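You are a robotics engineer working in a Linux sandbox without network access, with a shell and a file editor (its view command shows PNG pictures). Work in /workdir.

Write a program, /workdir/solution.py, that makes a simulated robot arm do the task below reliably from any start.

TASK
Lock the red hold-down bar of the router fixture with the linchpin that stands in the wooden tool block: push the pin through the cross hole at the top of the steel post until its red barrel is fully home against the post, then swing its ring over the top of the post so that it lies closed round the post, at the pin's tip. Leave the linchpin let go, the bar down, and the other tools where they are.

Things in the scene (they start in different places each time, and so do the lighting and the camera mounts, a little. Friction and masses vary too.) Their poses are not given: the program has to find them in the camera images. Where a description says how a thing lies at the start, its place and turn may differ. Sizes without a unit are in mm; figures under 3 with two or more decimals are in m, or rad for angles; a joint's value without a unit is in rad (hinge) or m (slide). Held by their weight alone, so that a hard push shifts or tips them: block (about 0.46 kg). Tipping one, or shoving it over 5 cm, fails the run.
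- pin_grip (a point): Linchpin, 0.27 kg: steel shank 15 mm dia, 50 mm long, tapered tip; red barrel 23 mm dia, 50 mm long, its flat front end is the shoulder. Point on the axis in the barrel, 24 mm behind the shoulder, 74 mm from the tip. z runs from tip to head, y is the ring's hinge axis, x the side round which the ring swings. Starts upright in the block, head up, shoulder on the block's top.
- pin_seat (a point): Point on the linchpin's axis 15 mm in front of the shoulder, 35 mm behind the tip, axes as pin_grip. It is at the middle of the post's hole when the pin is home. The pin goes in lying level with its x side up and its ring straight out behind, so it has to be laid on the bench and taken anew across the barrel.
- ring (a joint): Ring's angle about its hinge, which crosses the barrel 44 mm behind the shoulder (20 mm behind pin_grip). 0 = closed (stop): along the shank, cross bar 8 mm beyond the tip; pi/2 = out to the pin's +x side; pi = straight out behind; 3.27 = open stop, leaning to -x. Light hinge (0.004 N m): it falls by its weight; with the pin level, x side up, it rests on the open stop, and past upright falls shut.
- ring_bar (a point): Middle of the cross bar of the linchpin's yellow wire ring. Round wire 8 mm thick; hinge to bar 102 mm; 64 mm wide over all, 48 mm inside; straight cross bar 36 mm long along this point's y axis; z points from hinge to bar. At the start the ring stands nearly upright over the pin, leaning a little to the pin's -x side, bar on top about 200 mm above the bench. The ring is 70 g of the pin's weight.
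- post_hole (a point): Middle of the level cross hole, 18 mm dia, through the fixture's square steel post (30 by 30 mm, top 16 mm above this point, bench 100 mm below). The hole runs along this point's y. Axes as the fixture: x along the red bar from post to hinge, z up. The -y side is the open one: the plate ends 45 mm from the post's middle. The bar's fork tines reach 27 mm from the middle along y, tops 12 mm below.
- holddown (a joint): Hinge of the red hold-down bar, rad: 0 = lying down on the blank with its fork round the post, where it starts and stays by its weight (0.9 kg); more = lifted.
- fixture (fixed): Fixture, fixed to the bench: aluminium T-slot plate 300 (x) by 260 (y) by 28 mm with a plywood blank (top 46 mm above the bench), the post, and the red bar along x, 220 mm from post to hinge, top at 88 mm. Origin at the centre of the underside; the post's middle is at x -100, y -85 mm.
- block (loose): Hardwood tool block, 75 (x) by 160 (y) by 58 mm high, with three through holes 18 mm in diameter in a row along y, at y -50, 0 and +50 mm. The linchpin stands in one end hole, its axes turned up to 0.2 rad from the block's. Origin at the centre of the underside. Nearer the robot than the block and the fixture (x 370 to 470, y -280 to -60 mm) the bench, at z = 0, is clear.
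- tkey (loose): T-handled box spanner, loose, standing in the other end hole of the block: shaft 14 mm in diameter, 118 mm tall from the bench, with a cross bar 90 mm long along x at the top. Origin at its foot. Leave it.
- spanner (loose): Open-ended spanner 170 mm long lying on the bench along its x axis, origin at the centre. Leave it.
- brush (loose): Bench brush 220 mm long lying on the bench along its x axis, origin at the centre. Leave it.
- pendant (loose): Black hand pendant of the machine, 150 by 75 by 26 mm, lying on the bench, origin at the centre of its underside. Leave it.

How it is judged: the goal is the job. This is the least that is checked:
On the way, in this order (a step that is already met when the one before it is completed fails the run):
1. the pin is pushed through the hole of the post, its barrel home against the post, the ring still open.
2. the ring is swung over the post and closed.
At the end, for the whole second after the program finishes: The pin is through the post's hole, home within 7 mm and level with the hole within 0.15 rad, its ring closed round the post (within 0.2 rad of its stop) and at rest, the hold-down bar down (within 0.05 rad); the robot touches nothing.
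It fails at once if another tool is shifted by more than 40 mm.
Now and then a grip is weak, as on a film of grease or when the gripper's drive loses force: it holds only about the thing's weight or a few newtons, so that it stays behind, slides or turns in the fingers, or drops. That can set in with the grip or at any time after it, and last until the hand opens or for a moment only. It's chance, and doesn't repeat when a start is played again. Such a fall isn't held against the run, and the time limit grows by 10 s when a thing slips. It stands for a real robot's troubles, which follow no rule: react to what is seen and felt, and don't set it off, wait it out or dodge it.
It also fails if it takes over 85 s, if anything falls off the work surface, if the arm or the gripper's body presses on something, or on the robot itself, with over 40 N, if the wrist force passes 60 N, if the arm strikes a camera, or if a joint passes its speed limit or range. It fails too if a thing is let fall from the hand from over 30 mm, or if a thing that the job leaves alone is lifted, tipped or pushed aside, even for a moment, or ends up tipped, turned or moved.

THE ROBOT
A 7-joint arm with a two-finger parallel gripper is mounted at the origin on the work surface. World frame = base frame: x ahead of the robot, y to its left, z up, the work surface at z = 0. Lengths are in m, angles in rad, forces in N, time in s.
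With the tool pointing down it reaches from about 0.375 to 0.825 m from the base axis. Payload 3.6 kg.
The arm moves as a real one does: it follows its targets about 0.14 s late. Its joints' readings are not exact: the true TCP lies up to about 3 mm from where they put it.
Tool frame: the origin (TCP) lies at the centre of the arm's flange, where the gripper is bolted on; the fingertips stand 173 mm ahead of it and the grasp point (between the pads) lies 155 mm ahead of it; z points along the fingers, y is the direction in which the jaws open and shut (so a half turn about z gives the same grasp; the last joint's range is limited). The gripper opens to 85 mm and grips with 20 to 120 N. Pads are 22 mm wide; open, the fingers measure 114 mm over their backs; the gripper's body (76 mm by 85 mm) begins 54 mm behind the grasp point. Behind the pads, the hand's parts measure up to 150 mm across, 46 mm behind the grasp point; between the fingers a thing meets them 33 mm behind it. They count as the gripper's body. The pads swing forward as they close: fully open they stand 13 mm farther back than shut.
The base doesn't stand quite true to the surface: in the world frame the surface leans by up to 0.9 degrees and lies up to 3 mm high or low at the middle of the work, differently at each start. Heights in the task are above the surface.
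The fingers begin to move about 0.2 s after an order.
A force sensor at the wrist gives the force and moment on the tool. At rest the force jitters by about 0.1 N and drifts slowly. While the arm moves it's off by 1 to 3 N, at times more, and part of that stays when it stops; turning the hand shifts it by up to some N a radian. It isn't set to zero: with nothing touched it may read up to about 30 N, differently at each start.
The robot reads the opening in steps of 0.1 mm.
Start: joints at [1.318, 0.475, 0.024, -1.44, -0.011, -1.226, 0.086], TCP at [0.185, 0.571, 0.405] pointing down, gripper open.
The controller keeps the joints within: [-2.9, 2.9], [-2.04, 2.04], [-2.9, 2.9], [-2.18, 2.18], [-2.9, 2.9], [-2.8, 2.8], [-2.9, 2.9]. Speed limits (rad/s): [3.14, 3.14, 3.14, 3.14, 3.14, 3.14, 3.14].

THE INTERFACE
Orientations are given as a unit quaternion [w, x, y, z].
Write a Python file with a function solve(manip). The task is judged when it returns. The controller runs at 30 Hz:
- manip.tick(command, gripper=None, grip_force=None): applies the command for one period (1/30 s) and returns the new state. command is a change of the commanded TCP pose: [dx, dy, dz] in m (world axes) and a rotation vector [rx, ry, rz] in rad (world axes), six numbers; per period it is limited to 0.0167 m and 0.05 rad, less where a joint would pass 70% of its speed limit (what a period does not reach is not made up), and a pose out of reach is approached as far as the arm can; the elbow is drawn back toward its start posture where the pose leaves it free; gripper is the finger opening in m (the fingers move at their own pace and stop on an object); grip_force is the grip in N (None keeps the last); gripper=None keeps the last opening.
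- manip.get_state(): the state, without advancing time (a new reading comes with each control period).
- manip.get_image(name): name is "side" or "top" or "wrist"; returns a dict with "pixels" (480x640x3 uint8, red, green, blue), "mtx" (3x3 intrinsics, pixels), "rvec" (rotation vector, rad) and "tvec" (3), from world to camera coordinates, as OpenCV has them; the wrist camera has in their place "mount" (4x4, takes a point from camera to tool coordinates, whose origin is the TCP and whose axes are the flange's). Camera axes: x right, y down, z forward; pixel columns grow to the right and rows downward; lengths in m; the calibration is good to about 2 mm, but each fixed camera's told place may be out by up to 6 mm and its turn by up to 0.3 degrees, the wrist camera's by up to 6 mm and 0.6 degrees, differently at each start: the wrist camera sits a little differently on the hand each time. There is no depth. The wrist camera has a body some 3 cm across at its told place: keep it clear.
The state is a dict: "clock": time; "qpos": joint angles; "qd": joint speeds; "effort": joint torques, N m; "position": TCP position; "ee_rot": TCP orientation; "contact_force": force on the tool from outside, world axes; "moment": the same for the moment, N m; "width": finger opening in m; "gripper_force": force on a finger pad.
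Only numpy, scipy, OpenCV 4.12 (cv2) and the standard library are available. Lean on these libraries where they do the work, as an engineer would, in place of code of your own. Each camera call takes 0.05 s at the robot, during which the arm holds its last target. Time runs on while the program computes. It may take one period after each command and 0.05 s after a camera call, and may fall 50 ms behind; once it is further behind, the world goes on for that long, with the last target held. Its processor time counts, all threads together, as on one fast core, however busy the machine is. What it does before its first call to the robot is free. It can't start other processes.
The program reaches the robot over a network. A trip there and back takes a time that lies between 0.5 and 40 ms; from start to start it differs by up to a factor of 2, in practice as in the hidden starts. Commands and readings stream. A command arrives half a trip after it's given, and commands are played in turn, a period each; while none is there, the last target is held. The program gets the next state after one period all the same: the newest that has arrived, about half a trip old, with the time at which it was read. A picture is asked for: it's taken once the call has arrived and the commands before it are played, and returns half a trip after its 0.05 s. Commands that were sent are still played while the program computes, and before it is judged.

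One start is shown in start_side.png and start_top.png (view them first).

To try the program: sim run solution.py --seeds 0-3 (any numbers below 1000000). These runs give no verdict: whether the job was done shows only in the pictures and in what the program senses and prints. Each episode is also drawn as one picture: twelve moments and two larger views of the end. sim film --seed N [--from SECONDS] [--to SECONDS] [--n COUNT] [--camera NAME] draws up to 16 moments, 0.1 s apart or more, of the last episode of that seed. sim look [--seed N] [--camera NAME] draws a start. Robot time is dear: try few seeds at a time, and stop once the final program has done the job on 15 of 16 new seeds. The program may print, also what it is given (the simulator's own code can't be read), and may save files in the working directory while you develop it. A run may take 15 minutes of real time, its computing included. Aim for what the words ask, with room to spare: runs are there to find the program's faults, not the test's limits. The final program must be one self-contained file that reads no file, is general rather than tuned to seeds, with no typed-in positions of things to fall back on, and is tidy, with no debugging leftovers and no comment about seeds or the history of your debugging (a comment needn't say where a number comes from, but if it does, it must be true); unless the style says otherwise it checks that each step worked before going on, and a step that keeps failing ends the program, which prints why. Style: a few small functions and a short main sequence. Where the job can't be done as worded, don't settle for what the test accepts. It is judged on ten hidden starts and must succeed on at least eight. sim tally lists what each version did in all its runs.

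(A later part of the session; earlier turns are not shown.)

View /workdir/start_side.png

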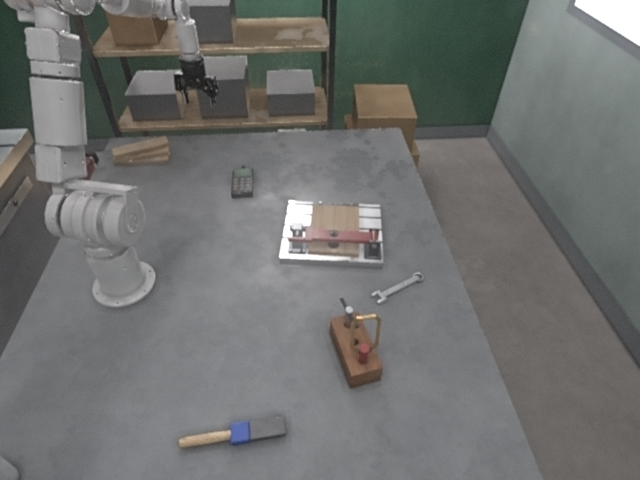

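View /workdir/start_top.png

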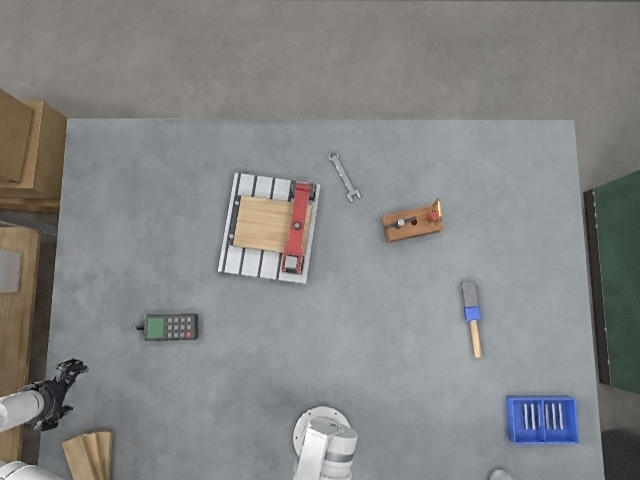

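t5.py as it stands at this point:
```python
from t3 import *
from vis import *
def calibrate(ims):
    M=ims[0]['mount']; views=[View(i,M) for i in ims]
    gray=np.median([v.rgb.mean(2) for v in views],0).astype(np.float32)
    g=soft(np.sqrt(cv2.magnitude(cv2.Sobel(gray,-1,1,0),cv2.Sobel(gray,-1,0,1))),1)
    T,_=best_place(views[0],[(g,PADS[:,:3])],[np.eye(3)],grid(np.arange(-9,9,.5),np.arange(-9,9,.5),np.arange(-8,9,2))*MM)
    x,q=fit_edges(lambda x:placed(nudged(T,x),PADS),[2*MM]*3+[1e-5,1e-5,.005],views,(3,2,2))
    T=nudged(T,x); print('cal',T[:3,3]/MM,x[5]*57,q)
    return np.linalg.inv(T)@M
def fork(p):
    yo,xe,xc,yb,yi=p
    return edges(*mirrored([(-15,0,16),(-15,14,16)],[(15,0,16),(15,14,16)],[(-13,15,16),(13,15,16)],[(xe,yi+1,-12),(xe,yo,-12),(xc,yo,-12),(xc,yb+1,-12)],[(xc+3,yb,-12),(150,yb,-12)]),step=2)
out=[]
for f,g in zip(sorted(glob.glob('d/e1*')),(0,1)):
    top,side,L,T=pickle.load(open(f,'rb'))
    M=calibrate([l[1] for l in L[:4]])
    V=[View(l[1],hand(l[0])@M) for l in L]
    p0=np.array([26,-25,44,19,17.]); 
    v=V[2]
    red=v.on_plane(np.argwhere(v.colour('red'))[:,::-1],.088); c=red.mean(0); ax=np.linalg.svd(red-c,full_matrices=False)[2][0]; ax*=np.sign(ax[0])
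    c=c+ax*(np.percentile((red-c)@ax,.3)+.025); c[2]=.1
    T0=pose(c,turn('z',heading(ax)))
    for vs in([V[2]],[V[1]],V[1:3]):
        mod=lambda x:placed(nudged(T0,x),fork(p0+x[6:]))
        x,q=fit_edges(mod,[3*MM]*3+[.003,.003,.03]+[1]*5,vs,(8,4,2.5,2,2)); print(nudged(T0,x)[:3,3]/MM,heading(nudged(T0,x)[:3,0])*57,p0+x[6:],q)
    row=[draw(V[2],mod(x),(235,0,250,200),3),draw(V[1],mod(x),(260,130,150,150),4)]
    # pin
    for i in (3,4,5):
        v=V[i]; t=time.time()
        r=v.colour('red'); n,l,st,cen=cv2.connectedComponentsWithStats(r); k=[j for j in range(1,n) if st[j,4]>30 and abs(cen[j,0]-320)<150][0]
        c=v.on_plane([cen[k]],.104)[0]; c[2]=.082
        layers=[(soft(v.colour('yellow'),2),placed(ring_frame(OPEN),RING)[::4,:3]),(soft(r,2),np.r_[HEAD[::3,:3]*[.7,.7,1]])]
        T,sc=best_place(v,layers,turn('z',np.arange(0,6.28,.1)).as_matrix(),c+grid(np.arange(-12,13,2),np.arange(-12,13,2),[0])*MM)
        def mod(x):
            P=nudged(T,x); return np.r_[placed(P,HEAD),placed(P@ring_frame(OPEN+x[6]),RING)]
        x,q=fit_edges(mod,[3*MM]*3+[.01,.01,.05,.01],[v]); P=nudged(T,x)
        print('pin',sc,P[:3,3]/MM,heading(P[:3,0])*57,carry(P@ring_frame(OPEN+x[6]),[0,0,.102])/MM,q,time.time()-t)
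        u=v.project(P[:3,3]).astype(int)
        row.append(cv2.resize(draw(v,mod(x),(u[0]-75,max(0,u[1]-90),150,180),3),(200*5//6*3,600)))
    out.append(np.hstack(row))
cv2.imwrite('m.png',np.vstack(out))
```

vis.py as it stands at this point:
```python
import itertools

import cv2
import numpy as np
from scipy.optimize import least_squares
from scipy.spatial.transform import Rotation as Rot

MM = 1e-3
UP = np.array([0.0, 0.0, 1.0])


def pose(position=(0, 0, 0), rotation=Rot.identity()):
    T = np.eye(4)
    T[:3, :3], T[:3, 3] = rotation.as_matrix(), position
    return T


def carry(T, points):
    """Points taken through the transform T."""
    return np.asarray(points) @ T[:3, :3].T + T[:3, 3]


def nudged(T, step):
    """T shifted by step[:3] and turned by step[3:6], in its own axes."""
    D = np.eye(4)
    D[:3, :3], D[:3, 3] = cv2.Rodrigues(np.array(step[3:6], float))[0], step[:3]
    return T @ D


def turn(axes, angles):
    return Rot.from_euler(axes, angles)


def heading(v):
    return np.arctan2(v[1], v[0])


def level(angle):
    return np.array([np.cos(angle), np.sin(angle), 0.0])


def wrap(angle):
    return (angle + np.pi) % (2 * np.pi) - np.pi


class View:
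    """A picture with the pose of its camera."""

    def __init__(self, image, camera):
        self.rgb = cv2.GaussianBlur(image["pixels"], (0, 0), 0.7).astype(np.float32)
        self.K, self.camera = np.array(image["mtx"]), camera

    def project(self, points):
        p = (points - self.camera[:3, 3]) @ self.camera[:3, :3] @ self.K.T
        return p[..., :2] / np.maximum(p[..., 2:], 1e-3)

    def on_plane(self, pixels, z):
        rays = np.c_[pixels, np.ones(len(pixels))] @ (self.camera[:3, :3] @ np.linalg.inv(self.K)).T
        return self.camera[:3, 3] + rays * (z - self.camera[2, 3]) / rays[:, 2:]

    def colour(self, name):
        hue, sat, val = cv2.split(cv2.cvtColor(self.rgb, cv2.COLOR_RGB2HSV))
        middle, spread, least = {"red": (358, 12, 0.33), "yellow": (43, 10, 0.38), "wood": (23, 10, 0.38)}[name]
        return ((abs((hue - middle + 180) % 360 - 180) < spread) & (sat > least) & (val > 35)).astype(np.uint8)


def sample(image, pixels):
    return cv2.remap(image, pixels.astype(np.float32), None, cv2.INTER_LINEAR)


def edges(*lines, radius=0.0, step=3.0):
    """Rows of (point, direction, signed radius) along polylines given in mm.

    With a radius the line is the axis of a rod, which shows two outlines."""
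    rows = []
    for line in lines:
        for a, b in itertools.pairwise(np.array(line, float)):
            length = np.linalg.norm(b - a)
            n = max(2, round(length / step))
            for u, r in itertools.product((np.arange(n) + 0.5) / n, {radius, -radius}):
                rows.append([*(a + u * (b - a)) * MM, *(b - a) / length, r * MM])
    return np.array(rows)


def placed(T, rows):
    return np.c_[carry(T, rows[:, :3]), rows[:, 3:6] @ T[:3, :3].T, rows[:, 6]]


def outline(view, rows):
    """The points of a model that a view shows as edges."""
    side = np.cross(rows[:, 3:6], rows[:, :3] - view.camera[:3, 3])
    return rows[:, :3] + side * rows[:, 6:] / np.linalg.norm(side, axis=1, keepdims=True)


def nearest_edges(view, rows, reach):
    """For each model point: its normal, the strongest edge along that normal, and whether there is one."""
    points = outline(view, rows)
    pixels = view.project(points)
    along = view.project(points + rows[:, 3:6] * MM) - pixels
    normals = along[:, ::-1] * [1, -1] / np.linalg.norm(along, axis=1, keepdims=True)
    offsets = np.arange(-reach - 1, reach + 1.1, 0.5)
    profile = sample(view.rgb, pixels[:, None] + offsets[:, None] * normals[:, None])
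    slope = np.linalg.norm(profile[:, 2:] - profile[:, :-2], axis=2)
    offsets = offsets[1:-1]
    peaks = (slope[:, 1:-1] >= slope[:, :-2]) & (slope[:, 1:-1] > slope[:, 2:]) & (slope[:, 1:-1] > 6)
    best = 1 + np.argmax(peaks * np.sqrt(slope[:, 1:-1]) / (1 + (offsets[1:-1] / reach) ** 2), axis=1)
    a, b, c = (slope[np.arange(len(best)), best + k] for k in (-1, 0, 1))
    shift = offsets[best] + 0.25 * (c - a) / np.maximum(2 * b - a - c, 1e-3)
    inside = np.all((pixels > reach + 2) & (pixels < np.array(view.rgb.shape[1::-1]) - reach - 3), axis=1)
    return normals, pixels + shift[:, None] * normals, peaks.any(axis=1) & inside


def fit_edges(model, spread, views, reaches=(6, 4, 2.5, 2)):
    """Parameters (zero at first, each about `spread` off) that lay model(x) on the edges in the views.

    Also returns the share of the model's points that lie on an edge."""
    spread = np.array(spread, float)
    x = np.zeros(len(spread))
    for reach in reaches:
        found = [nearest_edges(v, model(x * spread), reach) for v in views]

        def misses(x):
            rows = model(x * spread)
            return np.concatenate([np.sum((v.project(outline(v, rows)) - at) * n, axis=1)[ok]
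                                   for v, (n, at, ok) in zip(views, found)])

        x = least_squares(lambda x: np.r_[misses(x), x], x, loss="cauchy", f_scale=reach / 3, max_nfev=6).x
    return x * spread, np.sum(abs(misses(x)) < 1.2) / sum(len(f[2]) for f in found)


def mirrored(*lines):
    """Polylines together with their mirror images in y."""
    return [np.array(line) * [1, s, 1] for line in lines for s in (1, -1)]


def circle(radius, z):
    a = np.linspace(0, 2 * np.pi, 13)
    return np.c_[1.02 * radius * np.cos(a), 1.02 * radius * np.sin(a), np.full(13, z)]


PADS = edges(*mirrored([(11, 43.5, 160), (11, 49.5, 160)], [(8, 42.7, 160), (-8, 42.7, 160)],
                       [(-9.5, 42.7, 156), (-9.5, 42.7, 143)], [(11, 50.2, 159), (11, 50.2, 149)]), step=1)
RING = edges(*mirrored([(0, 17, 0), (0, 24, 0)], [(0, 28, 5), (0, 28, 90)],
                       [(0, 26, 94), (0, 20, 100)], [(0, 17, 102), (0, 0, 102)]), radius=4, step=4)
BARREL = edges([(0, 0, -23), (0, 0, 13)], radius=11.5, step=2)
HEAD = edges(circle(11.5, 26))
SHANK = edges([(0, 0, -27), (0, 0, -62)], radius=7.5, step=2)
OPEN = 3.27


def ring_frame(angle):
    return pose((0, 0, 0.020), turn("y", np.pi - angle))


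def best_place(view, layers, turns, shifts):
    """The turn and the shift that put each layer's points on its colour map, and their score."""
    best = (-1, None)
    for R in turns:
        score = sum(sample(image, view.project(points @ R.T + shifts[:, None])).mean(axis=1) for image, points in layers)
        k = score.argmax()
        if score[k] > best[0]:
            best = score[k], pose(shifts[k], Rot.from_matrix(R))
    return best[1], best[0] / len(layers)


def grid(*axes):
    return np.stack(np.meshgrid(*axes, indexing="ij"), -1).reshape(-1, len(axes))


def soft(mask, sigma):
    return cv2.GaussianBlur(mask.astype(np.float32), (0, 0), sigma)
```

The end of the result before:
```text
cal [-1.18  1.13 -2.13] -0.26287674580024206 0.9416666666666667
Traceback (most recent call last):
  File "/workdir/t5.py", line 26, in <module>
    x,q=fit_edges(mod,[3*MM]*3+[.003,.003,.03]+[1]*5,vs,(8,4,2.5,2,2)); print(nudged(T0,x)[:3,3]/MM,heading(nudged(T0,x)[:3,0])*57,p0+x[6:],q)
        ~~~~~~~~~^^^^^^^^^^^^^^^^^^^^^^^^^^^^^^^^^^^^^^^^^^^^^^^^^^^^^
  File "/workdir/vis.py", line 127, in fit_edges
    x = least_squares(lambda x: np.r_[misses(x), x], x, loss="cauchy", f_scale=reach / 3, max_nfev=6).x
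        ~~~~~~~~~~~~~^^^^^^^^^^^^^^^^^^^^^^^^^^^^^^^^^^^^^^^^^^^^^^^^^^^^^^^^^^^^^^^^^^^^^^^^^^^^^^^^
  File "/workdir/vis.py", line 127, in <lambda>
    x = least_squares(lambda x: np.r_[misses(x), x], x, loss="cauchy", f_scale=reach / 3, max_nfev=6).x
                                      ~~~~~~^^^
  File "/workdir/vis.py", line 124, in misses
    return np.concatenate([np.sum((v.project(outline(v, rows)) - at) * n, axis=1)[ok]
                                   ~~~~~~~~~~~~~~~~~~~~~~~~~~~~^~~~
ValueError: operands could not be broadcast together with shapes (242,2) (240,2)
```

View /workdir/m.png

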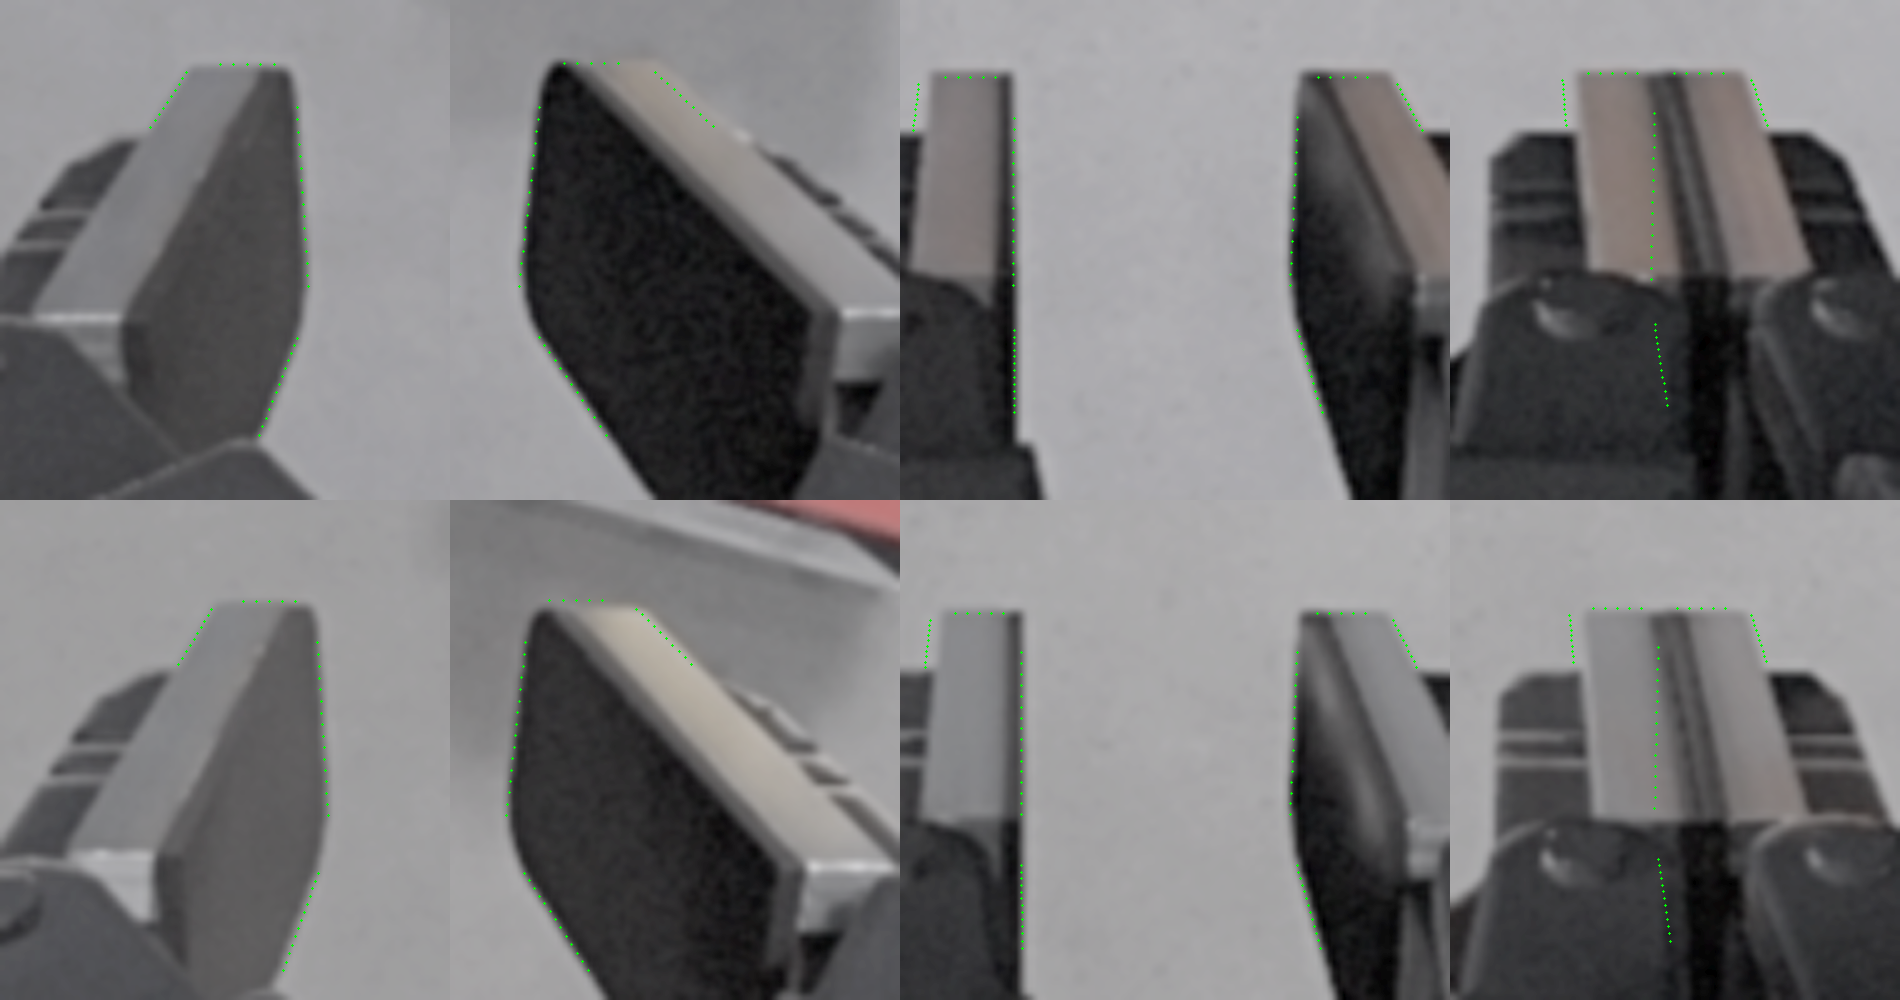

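```bash
cd /workdir; python3 - <<'E'
s=open('t5.py').read()
s=s.replace("    return edges(*mirrored([(-15,0,16)","    L=(mirrored([(-15,0,16)").replace("(150,yb,-12)]),step=2)","(150,yb,-12)]))\n    return np.vstack([edges([a,b],step=np.linalg.norm(b-a)/12) for l in L for a,b in zip(l,l[1:])])")
open('t5.py','w').write(s)
E
python3 t5.py
```

View /workdir/m.png

```text
cal [-1.18  1.13 -2.13] -0.26287674580024206 0.9416666666666667
[408.45 116.75  98.33] 3.3042443816970404 [ 26.02 -24.78  43.75  19.23  17.  ] 0.9702380952380952
[407.27 118.03 100.03] 3.2689684386793756 [ 25.61 -23.78  44.76  19.3   17.  ] 0.8511904761904762
[408.36 116.9   96.47] 3.294040326601365 [ 26.23 -25.09  44.18  19.39  17.  ] 0.9255952380952381
pin 0.5352827 [ 505.85 -179.07   81.99] -131.7600527068988 [ 514.8  -169.44  203.14] 0.4 0.05754494667053223
pin 0.5059079 [ 508.21 -185.76   73.66] -106.0284141321081 [ 511.32 -175.24  195.07] 0.7428571428571429 0.05469846725463867
pin 0.6601517 [ 508.82 -185.52   80.58] 38.43828889933915 [ 495.71 -190.24  201.64] 0.5571428571428572 0.05701899528503418
cal [-6.    1.84  1.1 ] 0.27490821262019927 0.9472222222222222
[469.43 149.21  99.26] -15.95064476175147 [ 27.   -25.65  43.97  19.73  17.  ] 0.8452380952380952
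[470.43 148.76  98.42] -16.153167716989913 [ 27.07 -25.64  44.49  19.98  17.  ] 0.9583333333333334
[469.58 149.11 100.3 ] -16.047210105967174 [ 26.69 -24.71  43.95  19.69  17.  ] 0.7470238095238095
pin 0.48158628 [ 617.56 -178.59   75.14] -117.58815651018445 [ 622.01 -168.66  196.56] 0.7428571428571429 0.05635333061218262
pin 0.64861053 [ 618.49 -179.58   81.63] 106.47851188866417 [ 621.01 -193.21  202.69] 0.4928571428571429 0.05636000633239746
pin 0.59874773 [ 619.43 -179.29   77.33] -118.31678012643954 [ 624.88 -169.3   198.69] 0.8357142857142857 0.05641627311706543
```

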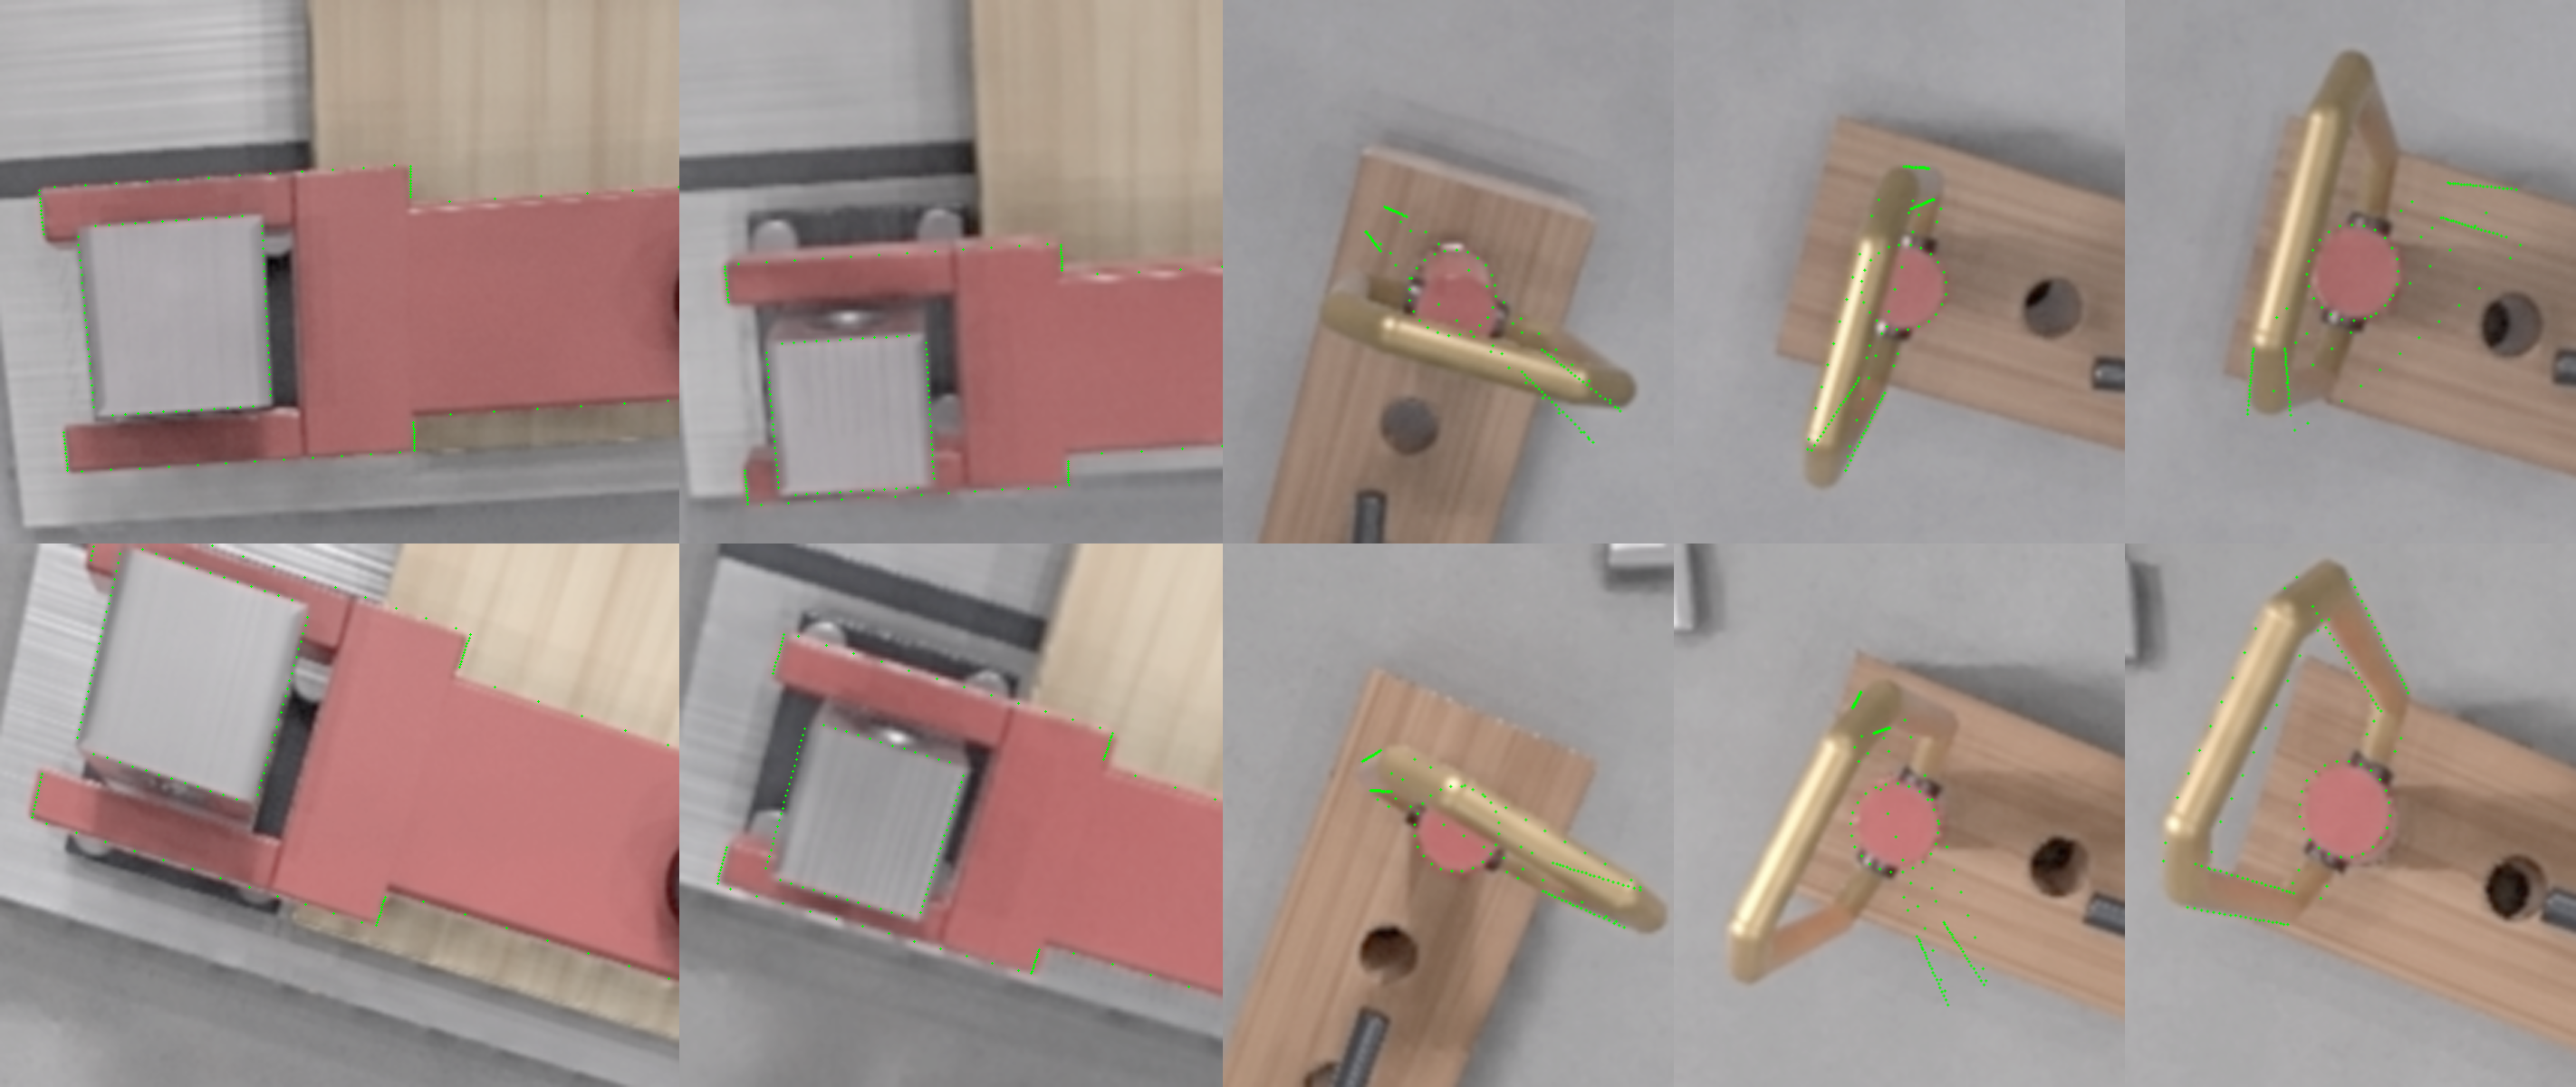

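```bash
cd /workdir; python3 - <<'E'
s=open('t5.py').read()
a=s.index("    for i in (3,4,5):")
s=s[:a]+'''    def ring(p):
        w,h,b,H=p
        L=mirrored([(0,17,0),(0,w-4,0)],[(0,w,5),(0,w,h-2)],[(0,w*.8+b*.2,h*.8+H*.2),(0,w*.2+b*.8,h*.2+H*.8)],[(0,b-1,H),(0,0,H)])
        return np.vstack([edges(l,radius=4,step=np.linalg.norm(l[1]-l[0])/6) for l in L])
    row=[]
    for i in (3,4,5):
        v=V[i]; t=time.time()
        r=v.colour('red'); n,l,st,cen=cv2.connectedComponentsWithStats(r); k=[j for j in range(1,n) if st[j,4]>30 and abs(cen[j,0]-320)<150][0]
        c=v.on_plane([cen[k]],.104)[0]; c[2]=.082
        bar=edges([(0,-28,90),(0,-18,102),(0,18,102),(0,28,90)])
        layers=[(soft(v.colour('yellow'),2),placed(ring_frame(OPEN),bar)[:,:3]),(soft(r,2),np.r_[HEAD[::3,:3]*[.7,.7,1]])]
        T,sc=best_place(v,layers,turn('z',np.arange(0,6.28,.1)).as_matrix(),c+grid(np.arange(-12,13,2),np.arange(-12,13,2),[0])*MM)
        print(sc,T[:3,3]/MM,heading(T[:3,0])*57.3)
    r0=np.array([28,88,18,102.])
    def mod(x):
            P=nudged(T,x); return np.r_[placed(P,HEAD),placed(P@ring_frame(OPEN+x[6]),ring(r0+x[7:]))]
    for vs in (V[3:6],V[4:6],V[5:6],V[3:4],V[4:7]):
        x,q=fit_edges(mod,[3*MM]*3+[.01,.01,.05,.01,1,5,1,.01],vs,(8,6,4,3,2,2)); P=nudged(T,x)
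        print('pin',P[:3,3]/MM,heading(P[:3,0])*57,x[[3,4,6]],carry(P@ring_frame(OPEN+x[6]),[0,0,.102])/MM,r0+x[7:],q)
    for v in V[3:6]:
        u=v.project(P[:3,3]).astype(int)
        row.append(draw(v,mod(x),(u[0]-75,max(0,u[1]-90),150,180),4))
    out.append(np.hstack(row))
cv2.imwrite('m.png',np.vstack(out))
'''
open('t5.py','w').write(s)
E
python3 t5.py
```

View /workdir/m.png

```text
cal [-1.18  1.13 -2.13] -0.26287674580024206 0.9416666666666667
[408.45 116.75  98.33] 3.3042443816970404 [ 26.02 -24.78  43.75  19.23  17.  ] 0.9702380952380952
[407.27 118.03 100.03] 3.2689684386793756 [ 25.61 -23.78  44.76  19.3   17.  ] 0.8511904761904762
[408.36 116.9   96.47] 3.294040326601365 [ 26.23 -25.09  44.18  19.39  17.  ] 0.9255952380952381
0.6926342 [ 505.23 -185.69   82.  ] -107.90651810139029
0.7054485 [ 508.07 -186.91   82.  ] -107.90651810139029
0.8997625 [ 508.33 -188.16   82.  ] -107.90651810139029
pin [ 507.96 -185.67   76.53] -105.3219841207687 [-0.    0.   -0.01] [ 511.25 -174.13  197.82] [ 28.04  87.71  17.98 102.  ] 0.6694444444444444
pin [ 508.25 -185.65   71.24] -105.08184751760402 [ 0.    0.   -0.02] [ 511.18 -175.    192.64] [ 28.05  94.27  21.58 102.  ] 0.7333333333333333
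pin [ 509.35 -185.91   53.56] -105.51726747158149 [ 0.  0. -0.] [ 512.74 -174.07  174.8 ] [ 31.07  95.43  18.02 102.  ] 0.85
pin [ 506.63 -186.6    75.91] -105.55247967814299 [0.01 0.   0.  ] [ 509.23 -173.67  197.05] [ 28.1   90.03  17.9  102.  ] 0.7583333333333333
pin [ 508.89 -185.52   77.12] -105.3840109952227 [ 0.01  0.   -0.03] [ 511.05 -175.32  198.59] [ 27.97  99.36  18.11 102.  ] 0.6416666666666667
cal [-6.    1.84  1.1 ] 0.27490821262019927 0.9472222222222222
[469.43 149.21  99.26] -15.95064476175147 [ 27.   -25.65  43.97  19.73  17.  ] 0.8452380952380952
[470.43 148.76  98.42] -16.153167716989913 [ 27.07 -25.64  44.49  19.98  17.  ] 0.9583333333333334
[469.58 149.11 100.3 ] -16.047210105967174 [ 26.69 -24.71  43.95  19.69  17.  ] 0.7470238095238095
0.707005 [ 616.05 -178.38   82.  ] -119.36651810139027
0.8425869 [ 619.22 -182.51   82.  ] -119.36651810139027
0.9234092 [ 616.7 -180.3   82. ] -119.36651810139027
pin [ 619.13 -178.89   75.49] -118.52897277887944 [-0.    0.01 -0.  ] [ 625.07 -169.32  196.84] [ 28.21  91.72  19.34 102.  ] 0.7527777777777778
pin [ 619.41 -178.96   76.68] -118.11737299024185 [-0.    0.02 -0.  ] [ 625.   -169.51  198.05] [ 28.12  90.95  19.14 102.  ] 0.7958333333333333
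pin [ 620.42 -177.92   62.05] -118.42938692037464 [-0.01  0.    0.  ] [ 627.49 -166.77  183.19] [ 30.15  91.83  18.63 102.  ] 0.875
pin [ 619.01 -180.48   60.02] -118.45173403717484 [-0.03  0.   -0.02] [ 627.49 -172.26  181.34] [ 27.81  98.01  18.11 102.  ] 0.775
pin [ 619.41 -178.96   76.68] -118.11737299024185 [-0.    0.02 -0.  ] [ 625.   -169.51  198.05] [ 28.12  90.95  19.14 102.  ] 0.5305555555555556
```

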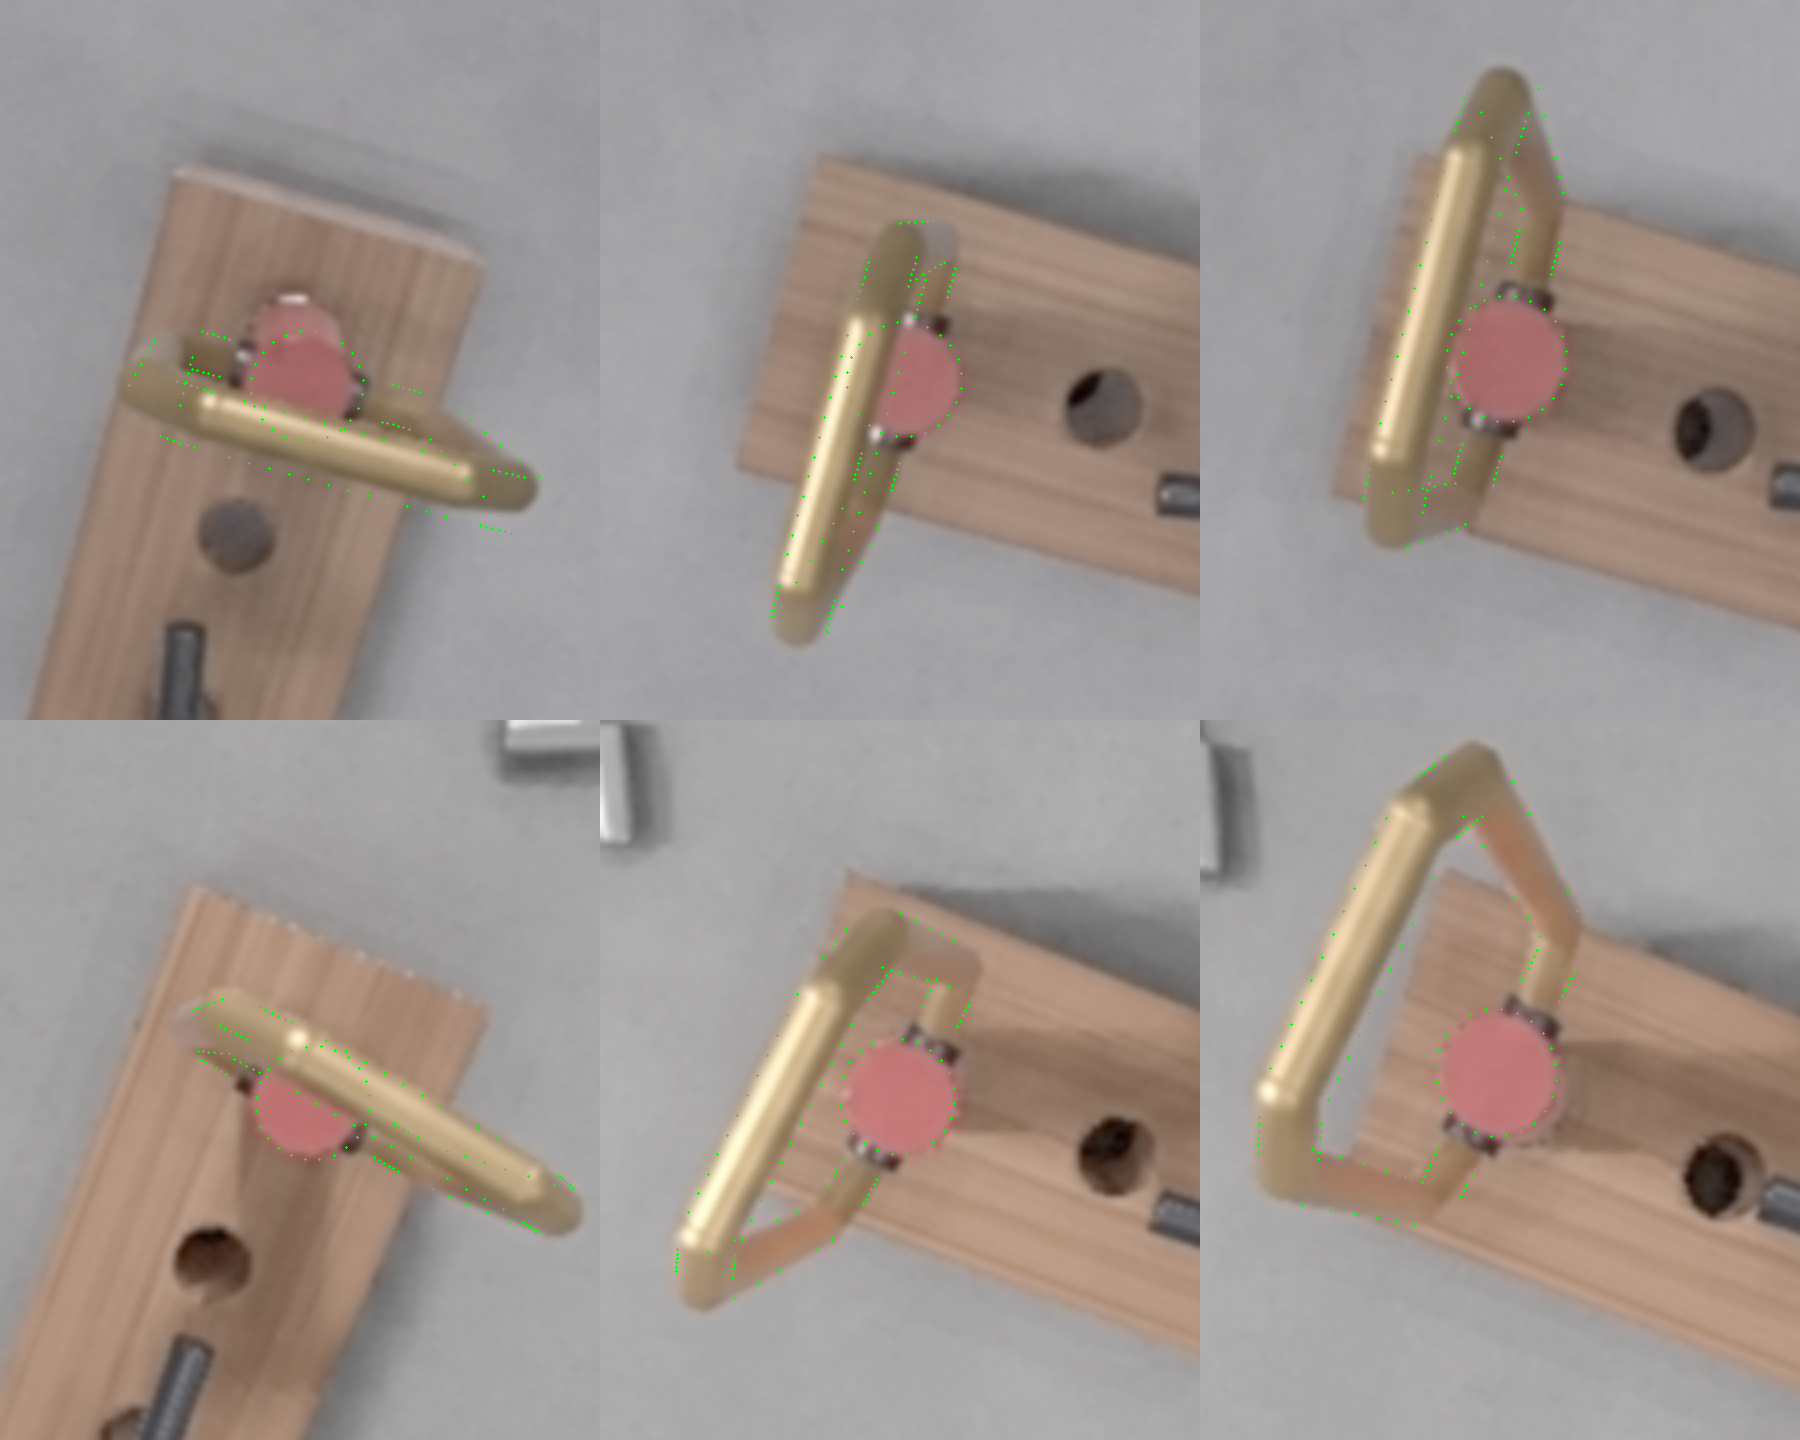

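```bash
cd /workdir; python3 - <<'E'
s=open('vis.py').read()
s=s.replace('''        self.K, self.camera = np.array(image["mtx"]), camera
''','''        self.tint = 500 * self.rgb / (self.rgb.sum(axis=2, keepdims=True) + 30)
        self.K, self.camera = np.array(image["mtx"]), camera
''')
s=s.replace("def nearest_edges(view, rows, reach):","def nearest_edges(view, rows, reach, tinted):")
s=s.replace("sample(view.rgb, pixels[:, None]","sample(view.tint if tinted else view.rgb, pixels[:, None]")
s=s.replace("reaches=(6, 4, 2.5, 2)):","reaches=(6, 4, 2.5, 2), tinted=False):").replace("reach) for v in views]","reach, tinted) for v in views]")
s=s.replace('''        x = least_squares(lambda x: np.r_[misses(x), x], x, loss="cauchy", f_scale=reach / 3, max_nfev=6).x
''','''        x = least_squares(lambda x: np.r_[reach / 2 * np.arctan(misses(x) * 2 / reach), 2 * x], x, max_nfev=5).x
''')
open('vis.py','w').write(s)
s=open('t5.py').read()
s=s.replace("vs,(8,6,4,3,2,2))","vs,(8,6,4,3,2,2),True)").replace("V[3:4],V[4:7]","V[3:4],V[3:6]").replace("        u=v.project(P","        v.rgb=np.clip((v.tint-160)*2.5+128,0,255)\n        u=v.project(P").replace("1,5,1,.01]",".01,5,.01,.01]")
open('t5.py','w').write(s)
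E
python3 t5.py
```

View /workdir/m.png

```text
cal [-1.18  1.15 -2.15] -0.21954059324242586 0.9444444444444444
[408.39 116.72  98.43] 3.346720447808499 [ 26.01 -24.78  43.74  19.22  17.  ] 0.9702380952380952
[407.45 117.97 100.01] 2.9819924389794155 [ 25.65 -24.07  44.51  18.65  17.  ] 0.8928571428571429
[408.32 116.88  96.72] 3.3291526180838282 [ 26.17 -25.07  44.12  19.34  17.  ] 0.9255952380952381
0.6920592 [ 505.21 -185.69   82.  ] -107.90651810139029
0.70483077 [ 508.06 -186.87   82.  ] -107.90651810139029
0.89904964 [ 508.32 -188.09   82.  ] -107.90651810139029
pin [ 508.27 -185.65   77.81] -105.17092360984321 [ 0.  0. -0.] [ 511.13 -173.69  199.06] [ 28.    84.41  18.   102.  ] 0.5416666666666666
pin [ 508.55 -185.24   77.51] -105.40519648236437 [ 0.    0.01 -0.01] [ 511.39 -173.74  198.81] [ 28.    84.08  18.   102.  ] 0.5583333333333333
pin [ 508.26 -185.24   79.68] -105.89792929208384 [ 0.    0.01 -0.01] [ 511.32 -173.82  200.98] [ 28.  85.  18. 102.] 0.5166666666666667
pin [ 506.59 -185.79   80.03] -105.75317974251193 [ 0. -0.  0.] [ 510.   -172.83  201.15] [ 28.    88.18  18.   102.  ] 0.6083333333333333
pin [ 508.27 -185.65   77.81] -105.17092360984321 [ 0.  0. -0.] [ 511.13 -173.69  199.06] [ 28.    84.41  18.   102.  ] 0.5416666666666666
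cal [-6.    1.83  1.09] 0.21062708868960683 0.9472222222222222
[469.57 149.07  99.67] -15.95807151683817 [ 26.67 -25.54  43.91  19.68  17.  ] 0.8392857142857143
[470.41 148.59  99.54] -15.866597264474292 [ 26.   -25.49  44.27  19.69  17.  ] 0.9583333333333334
[469.72 148.89 100.36] -15.915565018967827 [ 26.23 -25.01  43.83  19.63  17.  ] 0.7767857142857143
0.70690095 [ 616.1  -178.39   82.  ] -119.36651810139027
0.8427055 [ 619.25 -182.58   82.  ] -119.36651810139027
0.9237108 [ 616.73 -180.42   82.  ] -119.36651810139027
pin [ 619.08 -179.48   78.52] -118.80859992931421 [-0.  0. -0.] [ 625.23 -169.07  199.79] [ 28.    87.55  18.   102.  ] 0.5722222222222222
pin [ 618.85 -180.34   79.86] -119.10053429300568 [-0.  0. -0.] [ 625.36 -169.39  201.05] [ 28.    87.15  18.   102.  ] 0.6625
pin [ 618.74 -180.25   79.73] -118.59664582117495 [-0.  0. -0.] [ 625.07 -169.1   200.92] [ 28.    87.71  18.   102.  ] 0.7
pin [ 617.27 -178.17   81.24] -117.82361906946224 [ 0.    0.01 -0.01] [ 622.72 -167.83  202.55] [ 28.    86.12  18.   102.  ] 0.49166666666666664
pin [ 619.08 -179.48   78.52] -118.80859992931421 [-0.  0. -0.] [ 625.23 -169.07  199.79] [ 28.    87.55  18.   102.  ] 0.5722222222222222
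```

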